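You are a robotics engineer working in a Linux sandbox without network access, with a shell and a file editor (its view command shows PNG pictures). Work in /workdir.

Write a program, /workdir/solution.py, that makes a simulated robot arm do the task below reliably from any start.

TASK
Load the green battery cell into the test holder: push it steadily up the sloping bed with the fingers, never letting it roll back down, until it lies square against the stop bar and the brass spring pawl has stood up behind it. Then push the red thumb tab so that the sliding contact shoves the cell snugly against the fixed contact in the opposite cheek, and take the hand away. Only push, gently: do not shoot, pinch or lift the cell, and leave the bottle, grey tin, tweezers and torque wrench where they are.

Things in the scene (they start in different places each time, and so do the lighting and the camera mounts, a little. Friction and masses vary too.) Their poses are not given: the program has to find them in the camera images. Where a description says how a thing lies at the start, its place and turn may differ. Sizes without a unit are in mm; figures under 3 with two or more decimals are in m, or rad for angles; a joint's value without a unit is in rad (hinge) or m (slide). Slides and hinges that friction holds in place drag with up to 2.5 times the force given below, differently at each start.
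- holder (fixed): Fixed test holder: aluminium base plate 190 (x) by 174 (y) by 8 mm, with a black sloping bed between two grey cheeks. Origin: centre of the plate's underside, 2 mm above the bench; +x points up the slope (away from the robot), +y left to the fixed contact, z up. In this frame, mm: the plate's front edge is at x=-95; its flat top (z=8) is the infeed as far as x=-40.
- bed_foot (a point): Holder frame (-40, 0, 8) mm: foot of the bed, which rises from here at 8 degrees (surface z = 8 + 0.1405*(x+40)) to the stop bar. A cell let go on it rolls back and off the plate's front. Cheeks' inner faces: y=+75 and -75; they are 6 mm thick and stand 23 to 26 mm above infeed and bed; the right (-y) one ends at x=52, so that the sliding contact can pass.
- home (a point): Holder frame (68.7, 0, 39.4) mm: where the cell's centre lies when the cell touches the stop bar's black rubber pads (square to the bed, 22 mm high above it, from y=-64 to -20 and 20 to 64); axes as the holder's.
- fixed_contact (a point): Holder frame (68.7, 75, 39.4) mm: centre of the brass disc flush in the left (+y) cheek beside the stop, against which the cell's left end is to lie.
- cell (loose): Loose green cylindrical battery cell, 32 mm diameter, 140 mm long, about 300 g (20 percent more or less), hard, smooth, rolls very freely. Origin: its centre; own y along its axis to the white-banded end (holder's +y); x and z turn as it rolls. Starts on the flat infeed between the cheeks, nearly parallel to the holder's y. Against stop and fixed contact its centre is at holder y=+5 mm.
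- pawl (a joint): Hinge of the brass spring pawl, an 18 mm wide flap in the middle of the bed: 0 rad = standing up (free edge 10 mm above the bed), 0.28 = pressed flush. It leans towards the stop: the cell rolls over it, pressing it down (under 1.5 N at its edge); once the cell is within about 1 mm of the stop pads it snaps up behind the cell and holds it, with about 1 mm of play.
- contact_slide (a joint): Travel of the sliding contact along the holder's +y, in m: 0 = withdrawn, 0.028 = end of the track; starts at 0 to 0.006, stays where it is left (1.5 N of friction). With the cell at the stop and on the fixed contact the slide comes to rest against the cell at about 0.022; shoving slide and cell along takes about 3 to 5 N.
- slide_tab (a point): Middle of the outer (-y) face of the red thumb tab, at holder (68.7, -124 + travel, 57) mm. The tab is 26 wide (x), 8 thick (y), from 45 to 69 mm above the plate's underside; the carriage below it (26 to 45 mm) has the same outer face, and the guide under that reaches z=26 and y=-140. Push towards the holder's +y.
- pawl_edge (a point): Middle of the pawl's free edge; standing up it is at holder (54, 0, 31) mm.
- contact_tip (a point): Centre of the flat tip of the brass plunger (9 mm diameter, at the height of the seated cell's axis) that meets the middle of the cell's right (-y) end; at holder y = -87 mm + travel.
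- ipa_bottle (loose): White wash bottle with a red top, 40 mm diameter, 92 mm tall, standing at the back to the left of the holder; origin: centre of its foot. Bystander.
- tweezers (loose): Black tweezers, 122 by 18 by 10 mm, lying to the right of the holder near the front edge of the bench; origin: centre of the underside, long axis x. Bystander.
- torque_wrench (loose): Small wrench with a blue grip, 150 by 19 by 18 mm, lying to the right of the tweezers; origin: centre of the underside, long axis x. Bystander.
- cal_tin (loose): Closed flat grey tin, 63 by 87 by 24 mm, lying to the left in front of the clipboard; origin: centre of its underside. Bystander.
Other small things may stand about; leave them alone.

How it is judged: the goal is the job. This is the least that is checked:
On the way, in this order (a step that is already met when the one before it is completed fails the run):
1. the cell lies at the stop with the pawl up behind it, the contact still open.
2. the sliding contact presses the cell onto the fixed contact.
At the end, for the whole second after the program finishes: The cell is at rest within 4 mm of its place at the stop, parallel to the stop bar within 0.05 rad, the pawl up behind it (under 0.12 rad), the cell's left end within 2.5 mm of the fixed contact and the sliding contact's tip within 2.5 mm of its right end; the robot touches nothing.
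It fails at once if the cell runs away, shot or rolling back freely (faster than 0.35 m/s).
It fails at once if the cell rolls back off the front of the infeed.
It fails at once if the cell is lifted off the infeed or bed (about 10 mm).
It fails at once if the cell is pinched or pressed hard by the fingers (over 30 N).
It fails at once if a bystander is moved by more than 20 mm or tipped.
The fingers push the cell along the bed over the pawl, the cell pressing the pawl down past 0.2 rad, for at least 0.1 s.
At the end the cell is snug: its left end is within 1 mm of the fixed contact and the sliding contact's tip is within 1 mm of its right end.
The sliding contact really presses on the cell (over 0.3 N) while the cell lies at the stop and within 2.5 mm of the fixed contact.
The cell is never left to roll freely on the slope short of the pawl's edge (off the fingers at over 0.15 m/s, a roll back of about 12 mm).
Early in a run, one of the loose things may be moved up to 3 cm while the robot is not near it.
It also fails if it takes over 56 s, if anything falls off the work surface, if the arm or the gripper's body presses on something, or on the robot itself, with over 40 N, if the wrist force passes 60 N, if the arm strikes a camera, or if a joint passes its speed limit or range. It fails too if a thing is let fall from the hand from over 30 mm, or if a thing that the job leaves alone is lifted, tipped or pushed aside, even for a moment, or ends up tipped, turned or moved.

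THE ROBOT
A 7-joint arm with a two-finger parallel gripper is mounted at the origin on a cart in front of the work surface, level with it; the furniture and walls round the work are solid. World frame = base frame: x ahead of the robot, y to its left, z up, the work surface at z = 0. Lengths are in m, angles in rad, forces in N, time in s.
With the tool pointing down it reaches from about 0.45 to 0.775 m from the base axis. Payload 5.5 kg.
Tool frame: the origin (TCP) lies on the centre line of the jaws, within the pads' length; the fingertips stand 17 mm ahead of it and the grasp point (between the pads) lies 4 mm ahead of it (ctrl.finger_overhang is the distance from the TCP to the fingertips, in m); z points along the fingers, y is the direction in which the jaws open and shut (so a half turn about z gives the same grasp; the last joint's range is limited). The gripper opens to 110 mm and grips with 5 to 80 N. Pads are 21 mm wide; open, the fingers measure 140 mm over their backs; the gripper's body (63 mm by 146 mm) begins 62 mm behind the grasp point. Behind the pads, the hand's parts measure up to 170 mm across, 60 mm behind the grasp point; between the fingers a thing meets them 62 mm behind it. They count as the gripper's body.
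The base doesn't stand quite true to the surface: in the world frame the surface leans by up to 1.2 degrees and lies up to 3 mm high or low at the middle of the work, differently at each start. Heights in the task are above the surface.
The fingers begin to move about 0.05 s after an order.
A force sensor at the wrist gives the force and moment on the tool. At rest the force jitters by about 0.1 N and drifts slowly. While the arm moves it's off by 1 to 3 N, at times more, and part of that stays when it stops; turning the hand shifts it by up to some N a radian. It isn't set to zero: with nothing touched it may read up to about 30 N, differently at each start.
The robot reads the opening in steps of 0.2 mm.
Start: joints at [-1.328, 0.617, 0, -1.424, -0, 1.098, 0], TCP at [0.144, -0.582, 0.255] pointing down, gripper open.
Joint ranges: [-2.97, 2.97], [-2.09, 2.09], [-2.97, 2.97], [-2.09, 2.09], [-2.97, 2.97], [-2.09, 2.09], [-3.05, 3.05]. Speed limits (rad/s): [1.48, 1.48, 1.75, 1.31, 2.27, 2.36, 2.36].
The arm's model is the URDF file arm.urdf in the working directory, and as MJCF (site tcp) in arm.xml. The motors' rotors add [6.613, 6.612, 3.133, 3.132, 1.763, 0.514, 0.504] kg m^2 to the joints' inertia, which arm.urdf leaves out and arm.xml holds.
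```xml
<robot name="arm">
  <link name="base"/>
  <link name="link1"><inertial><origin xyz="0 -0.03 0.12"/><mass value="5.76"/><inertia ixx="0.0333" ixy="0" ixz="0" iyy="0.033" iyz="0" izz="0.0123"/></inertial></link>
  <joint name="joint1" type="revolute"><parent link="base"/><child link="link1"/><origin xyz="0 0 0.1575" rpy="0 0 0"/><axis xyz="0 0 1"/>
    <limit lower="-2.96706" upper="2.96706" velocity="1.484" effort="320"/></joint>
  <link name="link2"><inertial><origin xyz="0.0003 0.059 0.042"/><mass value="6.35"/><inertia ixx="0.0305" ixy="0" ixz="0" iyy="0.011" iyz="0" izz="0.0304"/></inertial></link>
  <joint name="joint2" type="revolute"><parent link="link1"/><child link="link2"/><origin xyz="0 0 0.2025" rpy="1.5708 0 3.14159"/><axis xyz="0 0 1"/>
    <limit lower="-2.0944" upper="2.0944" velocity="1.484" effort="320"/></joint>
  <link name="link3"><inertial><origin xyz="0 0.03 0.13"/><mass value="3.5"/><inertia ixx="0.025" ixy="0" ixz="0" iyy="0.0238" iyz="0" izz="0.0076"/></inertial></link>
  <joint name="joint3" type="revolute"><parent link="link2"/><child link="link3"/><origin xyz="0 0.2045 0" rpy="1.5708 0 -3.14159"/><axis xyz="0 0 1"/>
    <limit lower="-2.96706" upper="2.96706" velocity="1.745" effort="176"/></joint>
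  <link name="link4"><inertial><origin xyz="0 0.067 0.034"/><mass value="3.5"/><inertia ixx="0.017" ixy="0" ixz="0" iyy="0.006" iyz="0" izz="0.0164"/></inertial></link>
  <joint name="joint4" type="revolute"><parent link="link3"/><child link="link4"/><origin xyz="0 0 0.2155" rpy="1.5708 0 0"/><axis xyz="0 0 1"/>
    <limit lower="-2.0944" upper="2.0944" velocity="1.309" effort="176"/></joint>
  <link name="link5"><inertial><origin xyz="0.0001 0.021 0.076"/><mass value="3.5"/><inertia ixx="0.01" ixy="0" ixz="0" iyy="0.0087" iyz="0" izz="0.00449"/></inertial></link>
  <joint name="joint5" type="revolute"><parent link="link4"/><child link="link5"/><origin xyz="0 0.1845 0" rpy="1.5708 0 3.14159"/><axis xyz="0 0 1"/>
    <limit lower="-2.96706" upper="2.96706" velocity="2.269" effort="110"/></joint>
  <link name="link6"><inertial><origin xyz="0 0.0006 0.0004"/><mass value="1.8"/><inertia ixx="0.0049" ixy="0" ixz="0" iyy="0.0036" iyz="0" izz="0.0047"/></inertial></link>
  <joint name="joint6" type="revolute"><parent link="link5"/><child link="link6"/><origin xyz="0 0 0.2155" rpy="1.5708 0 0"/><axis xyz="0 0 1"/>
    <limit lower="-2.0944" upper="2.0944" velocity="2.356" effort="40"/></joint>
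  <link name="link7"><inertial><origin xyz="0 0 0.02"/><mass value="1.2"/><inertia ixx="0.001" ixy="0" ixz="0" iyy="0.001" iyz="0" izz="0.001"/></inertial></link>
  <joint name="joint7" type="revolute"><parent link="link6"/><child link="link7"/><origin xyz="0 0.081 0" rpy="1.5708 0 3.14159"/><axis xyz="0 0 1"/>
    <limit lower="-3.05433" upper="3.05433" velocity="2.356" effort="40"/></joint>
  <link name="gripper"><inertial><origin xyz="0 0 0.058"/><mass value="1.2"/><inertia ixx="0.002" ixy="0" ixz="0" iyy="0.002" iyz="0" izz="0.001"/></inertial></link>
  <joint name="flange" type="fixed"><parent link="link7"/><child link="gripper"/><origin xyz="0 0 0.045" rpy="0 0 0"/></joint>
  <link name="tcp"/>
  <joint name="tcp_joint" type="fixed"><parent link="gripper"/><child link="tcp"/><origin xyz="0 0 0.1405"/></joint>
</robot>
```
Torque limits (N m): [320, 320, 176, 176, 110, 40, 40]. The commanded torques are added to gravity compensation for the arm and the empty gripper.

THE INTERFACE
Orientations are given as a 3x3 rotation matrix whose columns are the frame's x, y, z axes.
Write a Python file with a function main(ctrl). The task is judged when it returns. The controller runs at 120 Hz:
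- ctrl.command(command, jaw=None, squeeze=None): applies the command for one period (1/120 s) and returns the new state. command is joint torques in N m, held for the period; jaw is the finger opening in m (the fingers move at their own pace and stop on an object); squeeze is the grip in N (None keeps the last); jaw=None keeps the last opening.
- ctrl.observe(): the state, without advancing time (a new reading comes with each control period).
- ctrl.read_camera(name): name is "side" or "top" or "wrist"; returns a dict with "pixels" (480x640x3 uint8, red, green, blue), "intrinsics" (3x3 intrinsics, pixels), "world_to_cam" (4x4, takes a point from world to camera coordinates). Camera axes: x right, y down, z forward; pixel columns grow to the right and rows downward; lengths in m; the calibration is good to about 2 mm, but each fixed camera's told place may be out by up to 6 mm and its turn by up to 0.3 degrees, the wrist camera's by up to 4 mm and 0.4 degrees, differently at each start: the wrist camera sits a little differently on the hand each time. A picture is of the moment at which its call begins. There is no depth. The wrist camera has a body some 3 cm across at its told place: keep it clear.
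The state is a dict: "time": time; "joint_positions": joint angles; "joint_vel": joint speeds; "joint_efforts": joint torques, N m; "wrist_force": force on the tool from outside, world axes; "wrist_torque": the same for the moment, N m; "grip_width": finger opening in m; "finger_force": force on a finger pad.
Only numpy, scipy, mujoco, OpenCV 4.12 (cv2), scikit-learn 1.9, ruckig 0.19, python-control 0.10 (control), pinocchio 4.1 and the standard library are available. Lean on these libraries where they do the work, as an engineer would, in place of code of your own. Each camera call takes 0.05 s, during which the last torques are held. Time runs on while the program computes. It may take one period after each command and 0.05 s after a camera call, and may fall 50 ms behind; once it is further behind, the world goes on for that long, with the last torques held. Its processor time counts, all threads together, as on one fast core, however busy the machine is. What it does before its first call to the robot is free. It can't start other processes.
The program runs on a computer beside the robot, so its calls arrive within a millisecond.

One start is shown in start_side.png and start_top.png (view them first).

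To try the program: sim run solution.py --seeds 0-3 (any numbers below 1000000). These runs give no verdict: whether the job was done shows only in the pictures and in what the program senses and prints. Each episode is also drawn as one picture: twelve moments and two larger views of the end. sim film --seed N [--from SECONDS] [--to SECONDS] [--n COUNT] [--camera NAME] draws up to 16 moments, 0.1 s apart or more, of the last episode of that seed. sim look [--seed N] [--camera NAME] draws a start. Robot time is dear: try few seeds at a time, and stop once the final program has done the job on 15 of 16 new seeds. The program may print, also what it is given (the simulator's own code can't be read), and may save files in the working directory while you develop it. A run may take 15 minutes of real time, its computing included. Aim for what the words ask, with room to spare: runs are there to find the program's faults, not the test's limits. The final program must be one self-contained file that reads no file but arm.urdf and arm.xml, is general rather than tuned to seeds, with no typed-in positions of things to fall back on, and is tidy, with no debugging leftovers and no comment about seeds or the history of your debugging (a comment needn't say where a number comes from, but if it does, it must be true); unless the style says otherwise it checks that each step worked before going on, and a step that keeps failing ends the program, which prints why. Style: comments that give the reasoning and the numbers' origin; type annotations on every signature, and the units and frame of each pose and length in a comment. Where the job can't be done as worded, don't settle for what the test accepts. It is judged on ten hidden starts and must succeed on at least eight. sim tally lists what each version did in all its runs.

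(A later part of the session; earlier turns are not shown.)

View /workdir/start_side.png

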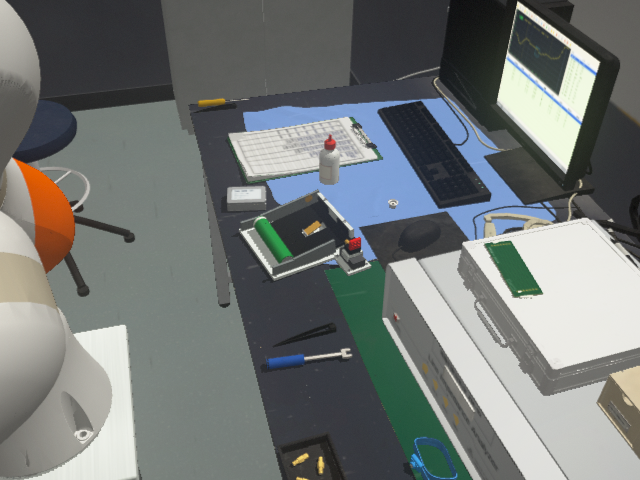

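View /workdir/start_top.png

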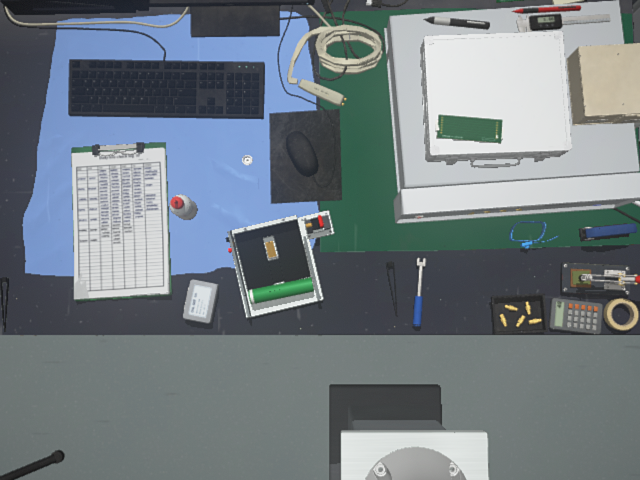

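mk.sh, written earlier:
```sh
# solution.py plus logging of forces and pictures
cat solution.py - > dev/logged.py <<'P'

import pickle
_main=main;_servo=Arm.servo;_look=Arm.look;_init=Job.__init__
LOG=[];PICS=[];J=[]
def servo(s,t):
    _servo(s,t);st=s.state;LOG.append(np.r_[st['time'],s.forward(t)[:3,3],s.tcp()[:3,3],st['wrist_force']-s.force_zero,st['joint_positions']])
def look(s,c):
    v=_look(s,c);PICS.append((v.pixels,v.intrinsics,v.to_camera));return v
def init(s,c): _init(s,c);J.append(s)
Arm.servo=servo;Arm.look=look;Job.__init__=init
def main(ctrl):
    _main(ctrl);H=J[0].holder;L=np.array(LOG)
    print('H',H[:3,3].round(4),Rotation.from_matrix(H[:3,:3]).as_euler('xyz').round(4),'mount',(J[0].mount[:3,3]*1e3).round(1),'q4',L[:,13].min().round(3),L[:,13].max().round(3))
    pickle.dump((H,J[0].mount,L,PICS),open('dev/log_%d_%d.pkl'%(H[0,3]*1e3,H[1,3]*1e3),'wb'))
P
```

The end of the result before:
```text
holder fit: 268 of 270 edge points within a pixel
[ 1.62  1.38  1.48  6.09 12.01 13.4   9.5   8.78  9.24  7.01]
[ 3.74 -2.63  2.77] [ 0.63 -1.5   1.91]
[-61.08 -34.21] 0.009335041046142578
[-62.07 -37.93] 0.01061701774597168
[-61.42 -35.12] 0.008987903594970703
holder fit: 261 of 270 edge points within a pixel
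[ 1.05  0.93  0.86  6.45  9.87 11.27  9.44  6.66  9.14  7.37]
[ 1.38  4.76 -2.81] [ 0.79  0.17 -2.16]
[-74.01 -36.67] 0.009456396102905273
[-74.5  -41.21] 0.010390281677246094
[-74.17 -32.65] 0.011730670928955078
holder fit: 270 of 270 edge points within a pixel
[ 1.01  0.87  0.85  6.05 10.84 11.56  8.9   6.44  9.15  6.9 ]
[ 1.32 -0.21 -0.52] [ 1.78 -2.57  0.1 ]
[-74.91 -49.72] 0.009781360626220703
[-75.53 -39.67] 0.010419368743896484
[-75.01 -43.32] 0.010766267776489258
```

```bash
cd /workdir; sh dev/mk.sh; sim run dev/logged.py --seeds 1; ls dev
```

```text
seed 1: ran (33.2 s)
  peaks (forces smoothed over 0.04 s; joint_speed as a share of its limit): {'wrist_N': 11.87, 'joint_speed': 0.6}
  printed:
    holder fit: 270 of 270 edge points within a pixel
    cell pressed with 8.3 N, 0.9 mm short of home
    cell rests 1.7 mm from home, skew 0.000 rad
    tab pressed with 12.0 N at 21.7 mm of travel
    cell 1.6 mm from home, skew -0.000 rad, gaps 0.2 mm (fixed contact) and 0.3 mm (sliding contact)
    done: the cell is latched and snug
    H [0.4986 0.2575 0.0026] [0.0048 0.0185 0.3791] mount [-1.9  1.2 -0.9] q4 -1.94 -1.064
seed 1 drawn, picture: /workdir/pics/film_7_1.png
1 run
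base.py
fit.py
fit2.py
log_498_257.pkl
logged.py
mk.sh
off.py
p0.pkl
p0.py
p1.py
p1_4951.pkl
p1_5460.pkl
p2.py
p2_4958.pkl
p2_5143.pkl
p2_5494.pkl
t1.py
```

```bash
cd /workdir; cat > dev/plot.py <<'E'
import sys,pickle,numpy as np,cv2
np.set_printoptions(precision=1,suppress=True,linewidth=200)
H,M,L,P=pickle.load(open(sys.argv[1],'rb'))
p=(L[:,4:7]-H[:3,3])@H[:3,:3]*1e3;e=(L[:,4:7]-L[:,1:4])@H[:3,:3]*1e3;F=L[:,7:10]@H[:3,:3]
for i in range(0,len(L),20):
    if p[i,2]>80: continue
    print('%.2f'%L[i,0],p[i],e[i],F[i:i+20].mean(0),'%.1f'%np.linalg.norm(F[i:i+20],axis=1).max())
cv2.imwrite('m.png',np.hstack([x[0] for x in P[-3:]])[...,::-1])
E
python3 dev/plot.py dev/log_498_257.pkl
```

View /workdir/m.png

View /workdir/pics/film_7_1.png

```text
9.47 [-104.2    0.    77.9] [-0.  0.  0.] [-0.1  0.5 -0. ] 1.2
9.64 [-104.2   -0.    69.6] [-0. -0.  0.] [-0.1  0.2  0.1] 1.0
9.81 [-104.2    0.    61.3] [-0.  0.  0.] [-0.2  0.2 -0.2] 1.0
9.97 [-104.2    0.    52.9] [-0.  0.  0.] [ 0.2  0.2 -0.1] 0.9
10.14 [-104.2   -0.    44.6] [-0. -0.  0.] [ 0.1  0.  -0. ] 0.9
10.31 [-104.2   -0.    36.7] [-0. -0.  0.] [ 0.1  0.1 -0.4] 0.8
10.47 [-104.2    0.    33.2] [-0.   0.   0.1] [ 0.3  0.4 -0. ] 0.8
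10.64 [-104.2   -0.    33. ] [ 0. -0.  0.] [0.3 0.4 0. ] 0.7
10.81 [-104.2    0.    33. ] [-0.  0.  0.] [-0.   0.1  0. ] 0.6
10.97 [-103.8   -0.    33. ] [-0. -0.  0.] [-0.5 -0.  -0.1] 1.1
11.14 [-100.6   -0.    33. ] [ 0. -0.  0.] [-0.5 -0.2 -0.2] 1.3
11.31 [-95.8  -0.   33. ] [-0.1 -0.  -0. ] [-0.3 -0.2 -0.2] 1.1
11.47 [-90.7  -0.   33. ] [-0. -0.  0.] [-0.5 -0.3 -0.4] 1.2
11.64 [-85.8  -0.   33. ] [-0. -0. -0.] [-0.6 -0.3 -0.4] 1.3
11.81 [-80.7  -0.   33. ] [-0. -0. -0.] [-0.5 -0.3 -0. ] 1.3
11.97 [-75.7   0.   33. ] [0. 0. 0.] [-0.3 -0.5 -0.3] 1.1
12.14 [-70.7   0.   33.1] [-0.  0. -0.] [-1.4  0.1  0.5] 3.9
12.31 [-66.2  -0.   33.3] [-0.4 -0.  -0. ] [-2.4 -0.3  1.1] 3.1
12.47 [-61.2  -0.   34. ] [-0.5 -0.  -0. ] [-2.3  0.1  1.4] 3.1
12.64 [-56.2  -0.   34.6] [-0.5 -0.  -0. ] [-2.6 -0.1  1.4] 3.5
12.81 [-51.2  -0.1  35.3] [-0.5 -0.1 -0.1] [-2.  -0.1  1. ] 2.5
12.97 [-46.2  -0.   36. ] [-0.5 -0.  -0. ] [-2.3 -0.2  1.2] 3.1
13.14 [-41.2  -0.   36.7] [-0.5 -0.  -0.1] [-2.1  0.1  1.2] 3.0
13.31 [-36.2   0.   37.4] [-0.5  0.  -0. ] [-2.1 -0.2  1. ] 2.8
13.47 [-31.2  -0.   38.2] [-0.5 -0.  -0. ] [-2.3 -0.2  0.9] 3.0
13.64 [-26.2   0.   38.9] [-0.5  0.  -0. ] [-2.1 -0.2  0.7] 2.6
13.81 [-21.2  -0.   39.5] [-0.5 -0.  -0.1] [-2.2 -0.1  0.6] 2.6
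13.97 [-16.2   0.   40.3] [-0.5  0.  -0. ] [-2.2 -0.2  1. ] 2.9
14.14 [-11.2  -0.   41. ] [-0.5 -0.  -0. ] [-3.6 -0.2  1.7] 5.7
14.31 [-6.6 -0.  41.6] [-0.9 -0.  -0.1] [-3.   0.   1.1] 3.7
14.47 [-1.3 -0.  42.4] [-0.6 -0.  -0. ] [-2.3  0.2  0.8] 3.0
14.64 [ 3.8 -0.  43. ] [-0.5 -0.  -0.1] [-2.1 -0.2  1. ] 2.8
14.81 [ 8.8 -0.  43.8] [-0.5 -0.  -0. ] [-2.3 -0.   1. ] 2.9
14.97 [13.8 -0.  44.5] [-0.5 -0.  -0. ] [-2.4 -0.5  1.1] 3.2
15.14 [18.8 -0.  45.2] [-0.5 -0.  -0. ] [-2.4 -0.1  0.5] 3.0
15.31 [23.8 -0.  45.9] [-0.5 -0.  -0. ] [-2.1 -0.4  0.9] 2.8
15.47 [28.8 -0.  46.6] [-0.5 -0.  -0. ] [-1.8 -0.2  0.3] 2.5
15.64 [34.   0.  47.3] [-0.3  0.  -0. ] [-0.6  0.1 -0.3] 1.5
15.81 [37.5 -0.  47.8] [-0.1 -0.  -0. ] [-0.6  0.1 -0.4] 1.1
15.97 [38.4 -0.  47.9] [-0. -0. -0.] [-1.  -0.2 -0.3] 1.3
16.14 [39.1  0.  48. ] [0. 0. 0.] [-0.8 -0.1 -0.2] 1.1
16.31 [39.8  0.  48.1] [-0.  0.  0.] [-1.2 -0.2  0.1] 2.5
16.48 [40.3 -0.  48.2] [-0.2 -0.   0. ] [-2.7 -0.1  1. ] 3.4
16.64 [40.7 -0.  48.3] [-0.4 -0.  -0. ] [-2.9 -0.   1.2] 4.3
16.81 [41.2 -0.  48.3] [-0.6 -0.  -0. ] [-5.   0.1  1.7] 6.4
16.98 [41.3  0.  48.3] [-1.2  0.  -0.1] [-7.2  0.3  2.3] 8.7
17.14 [41.3  0.  48.3] [-1.8  0.  -0.2] [-8.   0.5  2.5] 9.2
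17.31 [41.4  0.1 48.4] [-1.9  0.1 -0.2] [-7.1  0.5  2.2] 8.3
17.48 [41.3  0.  48.3] [-1.6  0.  -0.2] [-3.6  0.4  0.9] 6.0
17.64 [41.2  0.  48.3] [-0.7  0.  -0.1] [-0.8  0.3 -0.4] 1.5
17.81 [40.4  0.  48.2] [-0.1  0.  -0. ] [-0.3  0.2 -0.1] 0.8
17.98 [39.2 -0.  48. ] [-0. -0. -0.] [-0.3  0.  -0.2] 0.8
18.14 [37.8 -0.  47.8] [-0. -0. -0.] [-0.3 -0.4 -0. ] 0.9
18.31 [36.5  0.  47.6] [ 0.  0. -0.] [-0.5 -0.3 -0. ] 1.0
18.48 [35.5 -0.  47.5] [-0. -0. -0.] [-0.6 -0.2 -0.1] 0.8
18.64 [35.4 -0.  47.5] [ 0. -0.  0.] [-0.5 -0.3 -0.2] 0.8
18.81 [35.3  0.  47.5] [-0.  0. -0.] [-0.5 -0.4 -0.8] 1.8
19.02 [35.3 -0.  49.4] [-0.  -0.   0.1] [-0.7 -0.4 -1.6] 2.4
19.19 [35.4 -0.  62.7] [ 0.  -0.   0.1] [-0.1 -0.5 -0.6] 1.4
22.86 [  68.7 -141.9   80. ] [-0.  0. -0.] [ 0.4  0.1 -0.1] 0.9
23.02 [  68.7 -141.8   74.2] [0.  0.  0.1] [ 0.   0.3 -0.1] 0.7
23.19 [  68.7 -141.9   73.1] [0. 0. 0.] [0.1 0.1 0.2] 0.5
23.36 [  68.7 -141.9   73. ] [-0.  0. -0.] [0.1 0.1 0.2] 0.5
23.52 [  68.7 -141.9   73.1] [0. 0. 0.] [-0.  -0.1 -0. ] 0.5
23.69 [  68.7 -141.2   73.1] [ 0. -0.  0.] [ 0.1 -0.5 -0.2] 1.1
23.86 [  68.7 -139.4   73. ] [-0.  0. -0.] [ 0.2 -0.2 -0.3] 0.8
24.02 [  68.7 -137.4   73.1] [ 0. -0.  0.] [-0.1 -0.3 -0.3] 0.9
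24.19 [  68.7 -135.4   73. ] [ 0. -0. -0.] [-0.1 -0.3 -0. ] 0.8
24.36 [  68.7 -133.4   73. ] [-0. -0. -0.] [ 0.1 -0.2 -0.5] 0.8
24.52 [  68.7 -131.4   73. ] [-0.  0. -0.] [ 0.2 -0.3 -0.5] 0.9
24.69 [  68.7 -129.4   73.1] [0. 0. 0.] [ 0.3 -1.6 -0.4] 2.7
24.86 [  68.7 -127.7   73.1] [-0.  -0.3  0. ] [ 0.4 -2.6 -0.6] 2.9
25.02 [  68.7 -125.8   73.1] [ 0.  -0.4  0.1] [ 0.6 -2.5 -0.3] 2.8
25.19 [  68.7 -123.7   73.1] [ 0.  -0.3  0. ] [ 0.5 -2.3 -0.2] 2.7
25.36 [  68.7 -121.8   73.1] [ 0.  -0.4  0.1] [ 0.2 -2.3 -0.6] 2.7
25.52 [  68.7 -119.8   73.1] [ 0.  -0.4  0.1] [ 0.5 -2.5 -0.6] 2.9
25.69 [  68.7 -117.8   73.1] [-0.  -0.4  0. ] [ 0.8 -3.5 -0.6] 4.1
25.86 [  68.7 -116.7   73.1] [ 0.  -0.6  0.1] [ 0.7 -3.5 -0.7] 4.0
26.02 [  68.7 -116.    73.1] [ 0.  -0.6  0.1] [ 0.6 -3.9 -0.8] 4.4
26.19 [  68.7 -115.4   73.1] [-0.  -0.6  0. ] [ 0.7 -3.7 -0.8] 4.0
26.36 [  68.7 -114.7   73.1] [-0.  -0.6  0. ] [ 0.5 -3.7 -0.9] 4.1
26.52 [  68.7 -114.    73.1] [ 0.  -0.6  0.1] [ 0.5 -3.8 -0.8] 4.2
26.69 [  68.7 -113.3   73.1] [ 0.  -0.6  0.1] [ 0.4 -3.9 -0.5] 4.1
26.86 [  68.7 -112.7   73.1] [ 0.  -0.6  0.1] [ 0.6 -5.2 -0.6] 6.7
27.02 [  68.7 -112.4   73.1] [ 0.  -1.   0.1] [ 0.9 -8.3 -1. ] 9.9
27.19 [  68.7 -112.3   73.2] [-0.  -1.5  0.1] [  1.3 -11.4  -1.5] 13.0
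27.36 [  68.6 -112.1   73.2] [-0.1 -2.1  0.1] [  1.4 -11.7  -1.8] 13.2
27.52 [  68.7 -112.2   73.2] [-0.  -2.1  0.2] [  1.4 -11.8  -1.8] 12.3
27.69 [  68.7 -112.2   73.2] [-0.  -2.1  0.2] [  1.3 -10.2  -1.7] 12.1
27.86 [  68.7 -112.3   73.2] [-0.  -1.7  0.1] [ 0.7 -3.5 -1.1] 7.7
28.02 [  68.7 -112.7   73.1] [ 0.  -0.4  0. ] [ 0.4 -0.2 -0.4] 0.7
28.19 [  68.7 -114.4   73. ] [ 0.  0. -0.] [ 0.3 -0.5 -0.4] 1.1
28.36 [  68.7 -116.4   73.1] [-0. -0.  0.] [ 0.1 -0.7 -0.2] 1.1
28.52 [  68.7 -118.4   73.1] [ 0. -0.  0.] [-0.  -0.5 -0.4] 1.0
28.69 [  68.7 -119.9   73.1] [0. 0. 0.] [ 0.  -0.4 -0.6] 0.9
28.86 [  68.7 -120.2   73. ] [-0.  0.  0.] [ 0.2 -0.3 -1.2] 1.7
29.02 [  68.7 -120.2   76.6] [ 0.  -0.   0.1] [ 0.2 -0.3 -1.5] 2.4
```

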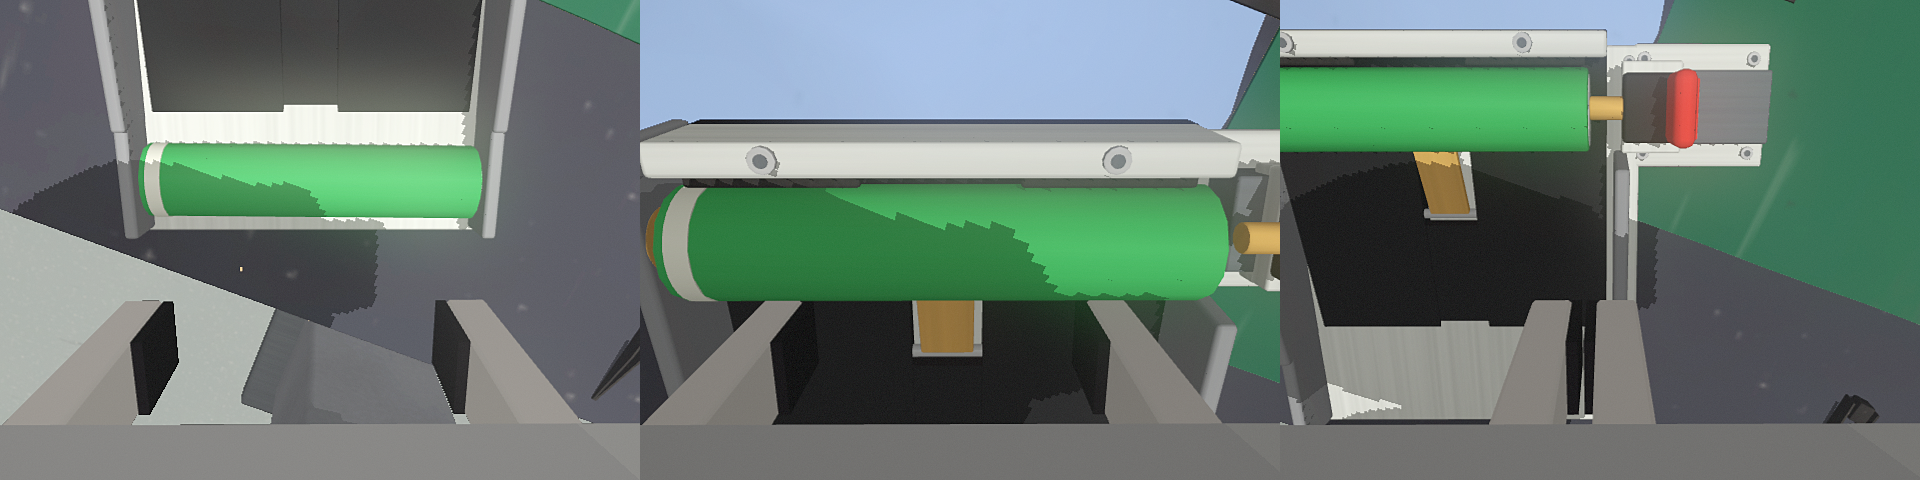

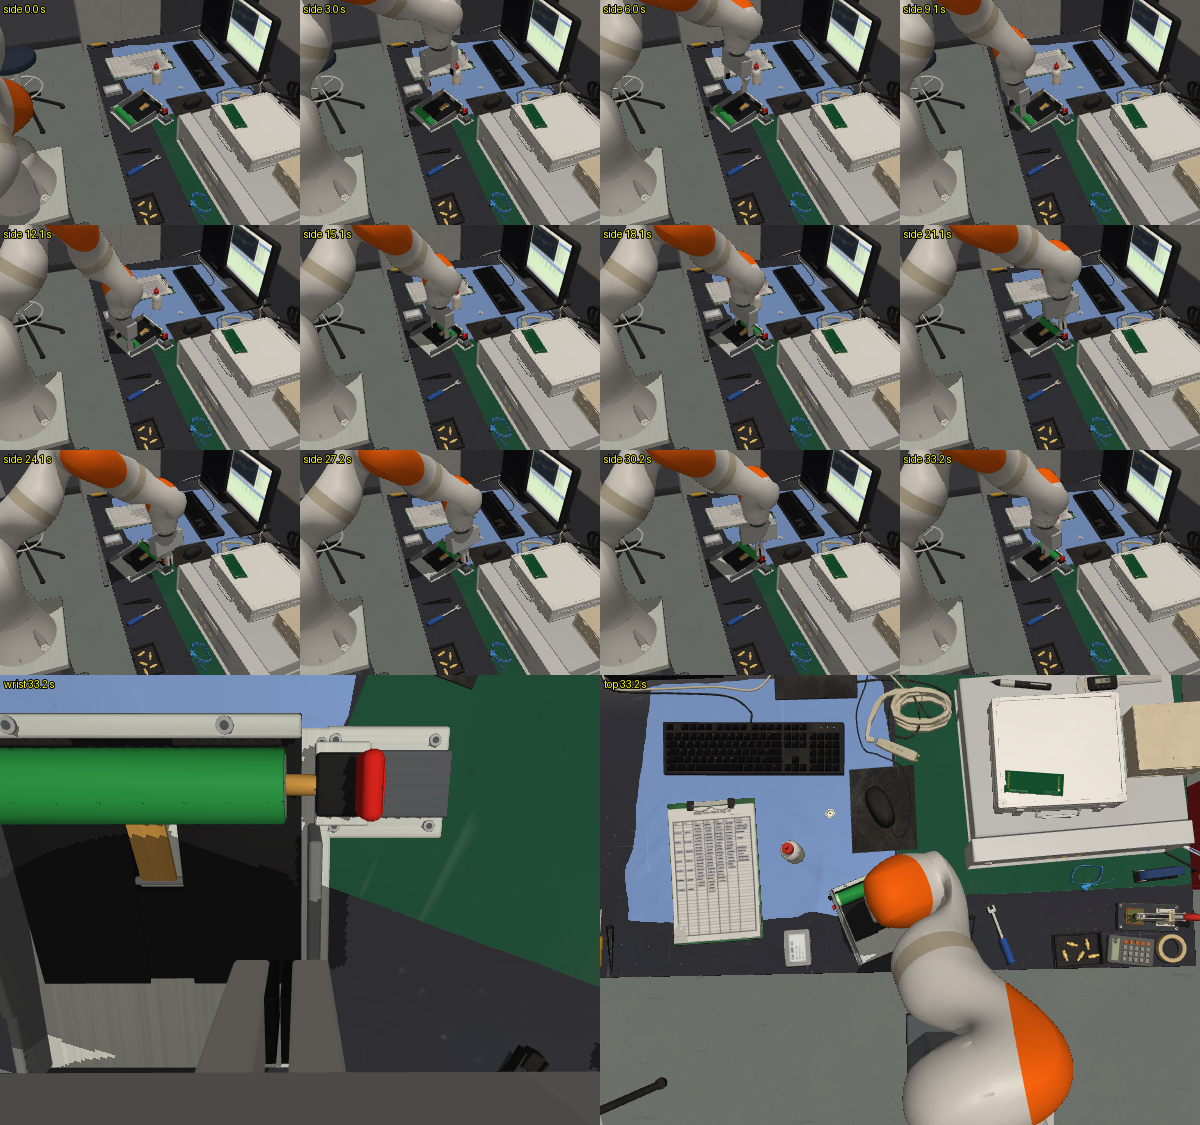

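```bash
cd /workdir; python3 - <<'E'
s=open('dev/mk.sh').read()
s=s.replace("    pickle.dump((H,J","""    p=(L[:,4:7]-H[:3,3])@H[:3,:3];F=np.linalg.norm(L[:,7:10],axis=1);F=np.convolve(F,np.ones(3)/3,'same');m=(p[:,2]<.06)&(p[:,0]>-.07)&(p[:,0]<.033);n=(p[:,2]<.08)&(p[:,1]<-.114)&(L[:,0]<L[np.argmax(F*(p[:,1]<-.1)*(p[:,2]<.08)),0]-.8)
    print('push force median %.1f max %.1f; tab sliding max %.1f; cell start'%(np.median(F[m]),F[m].max(),F[n].max()),np.round(find_cell(View(*PICS[4]).moved(H,J[0].mount)),3))
    pickle.dump((H,J""")
open('dev/mk.sh','w').write(s)
E
sh dev/mk.sh; sim run dev/logged.py --seeds 2-6
```

```text
seed 2: ran (33.22 s)
  peaks (forces smoothed over 0.04 s; joint_speed as a share of its limit): {'wrist_N': 12.09, 'joint_speed': 0.6}
  printed:
    holder fit: 269 of 270 edge points within a pixel
    cell pressed with 8.4 N, 0.9 mm short of home
    cell rests 1.7 mm from home, skew -0.000 rad
    tab pressed with 12.6 N at 21.9 mm of travel
    cell 1.1 mm from home, skew -0.002 rad, gaps -0.1 mm (fixed contact) and 0.5 mm (sliding contact)
    done: the cell is latched and snug
    H [0.5406 0.2884 0.0024] [ 0.0106 -0.0018 -0.0114] mount [1.3 2.3 0.6] q4 -1.752 -0.842
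    push force median 2.4 max 4.8; tab sliding max 5.4; cell start [-0.062 -0.045]
seed 3: ran (33.52 s)
  peaks (forces smoothed over 0.04 s; joint_speed as a share of its limit): {'wrist_N': 12.38, 'joint_speed': 0.6}
  printed:
    holder fit: 262 of 270 edge points within a pixel
    cell pressed with 8.3 N, 1.1 mm short of home
    cell rests 1.3 mm from home, skew 0.000 rad
    tab pressed with 12.6 N at 21.9 mm of travel
    cell 1.6 mm from home, skew 0.006 rad, gaps -0.0 mm (fixed contact) and 0.1 mm (sliding contact)
    done: the cell is latched and snug
    H [ 0.5147  0.2515 -0.0008] [ 0.0005 -0.0135  0.2117] mount [ 0.9  0.3 -2. ] q4 -1.948 -1.037
    push force median 1.9 max 3.8; tab sliding max 3.4; cell start [-0.074 -0.035]
seed 4: ran (33.02 s)
  peaks (forces smoothed over 0.04 s; joint_speed as a share of its limit): {'wrist_N': 12.97, 'joint_speed': 0.6}
  printed:
    holder fit: 268 of 270 edge points within a pixel
    cell pressed with 8.3 N, 0.8 mm short of home
    cell rests 1.2 mm from home, skew -0.001 rad
    tab pressed with 12.3 N at 21.7 mm of travel
    cell 1.2 mm from home, skew 0.001 rad, gaps -0.0 mm (fixed contact) and 0.1 mm (sliding contact)
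    done: the cell is latched and snug
    H [0.4995 0.2885 0.0048] [-0.0033  0.0151 -0.0109] mount [ 0.6 -1.5  1.8] q4 -1.831 -1.086
    push force median 1.7 max 3.9; tab sliding max 3.1; cell start [-0.061 -0.03 ]
seed 5: ran (33.61 s)
  peaks (forces smoothed over 0.04 s; joint_speed as a share of its limit): {'wrist_N': 12.48, 'joint_speed': 0.6}
  printed:
    holder fit: 270 of 270 edge points within a pixel
    cell pressed with 8.3 N, 1.1 mm short of home
    cell rests 1.4 mm from home, skew -0.002 rad
    tab pressed with 12.6 N at 21.9 mm of travel
    cell 1.1 mm from home, skew -0.003 rad, gaps 0.1 mm (fixed contact) and 0.2 mm (sliding contact)
    done: the cell is latched and snug
    H [0.5508 0.2468 0.0015] [0.0137 0.0035 0.0756] mount [ 1.8 -2.5  0.2] q4 -1.837 -0.888
    push force median 2.1 max 4.0; tab sliding max 4.2; cell start [-0.075 -0.047]
seed 6: ran (32.62 s)
  peaks (forces smoothed over 0.04 s; joint_speed as a share of its limit): {'wrist_N': 12.32, 'joint_speed': 0.6}
  printed:
    holder fit: 260 of 270 edge points within a pixel
    cell pressed with 8.1 N, 0.8 mm short of home
    cell rests 1.7 mm from home, skew 0.004 rad
    tab pressed with 12.2 N at 21.7 mm of travel
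    cell 1.7 mm from home, skew -0.003 rad, gaps 0.2 mm (fixed contact) and 0.2 mm (sliding contact)
    done: the cell is latched and snug
    H [0.4909 0.2646 0.0054] [0.0058 0.0133 0.119 ] mount [ 1.8 -0.4 -3. ] q4 -1.891 -1.117
    push force median 1.6 max 3.5; tab sliding max 4.0; cell start [-0.053 -0.015]
seed 2 drawn, picture: /workdir/pics/film_12_2.png
seed 3 drawn, picture: /workdir/pics/film_12_3.png
seed 4 drawn, picture: /workdir/pics/film_12_4.png
seed 5 drawn, picture: /workdir/pics/film_12_5.png
seed 6 drawn, picture: /workdir/pics/film_12_6.png
5 run
```

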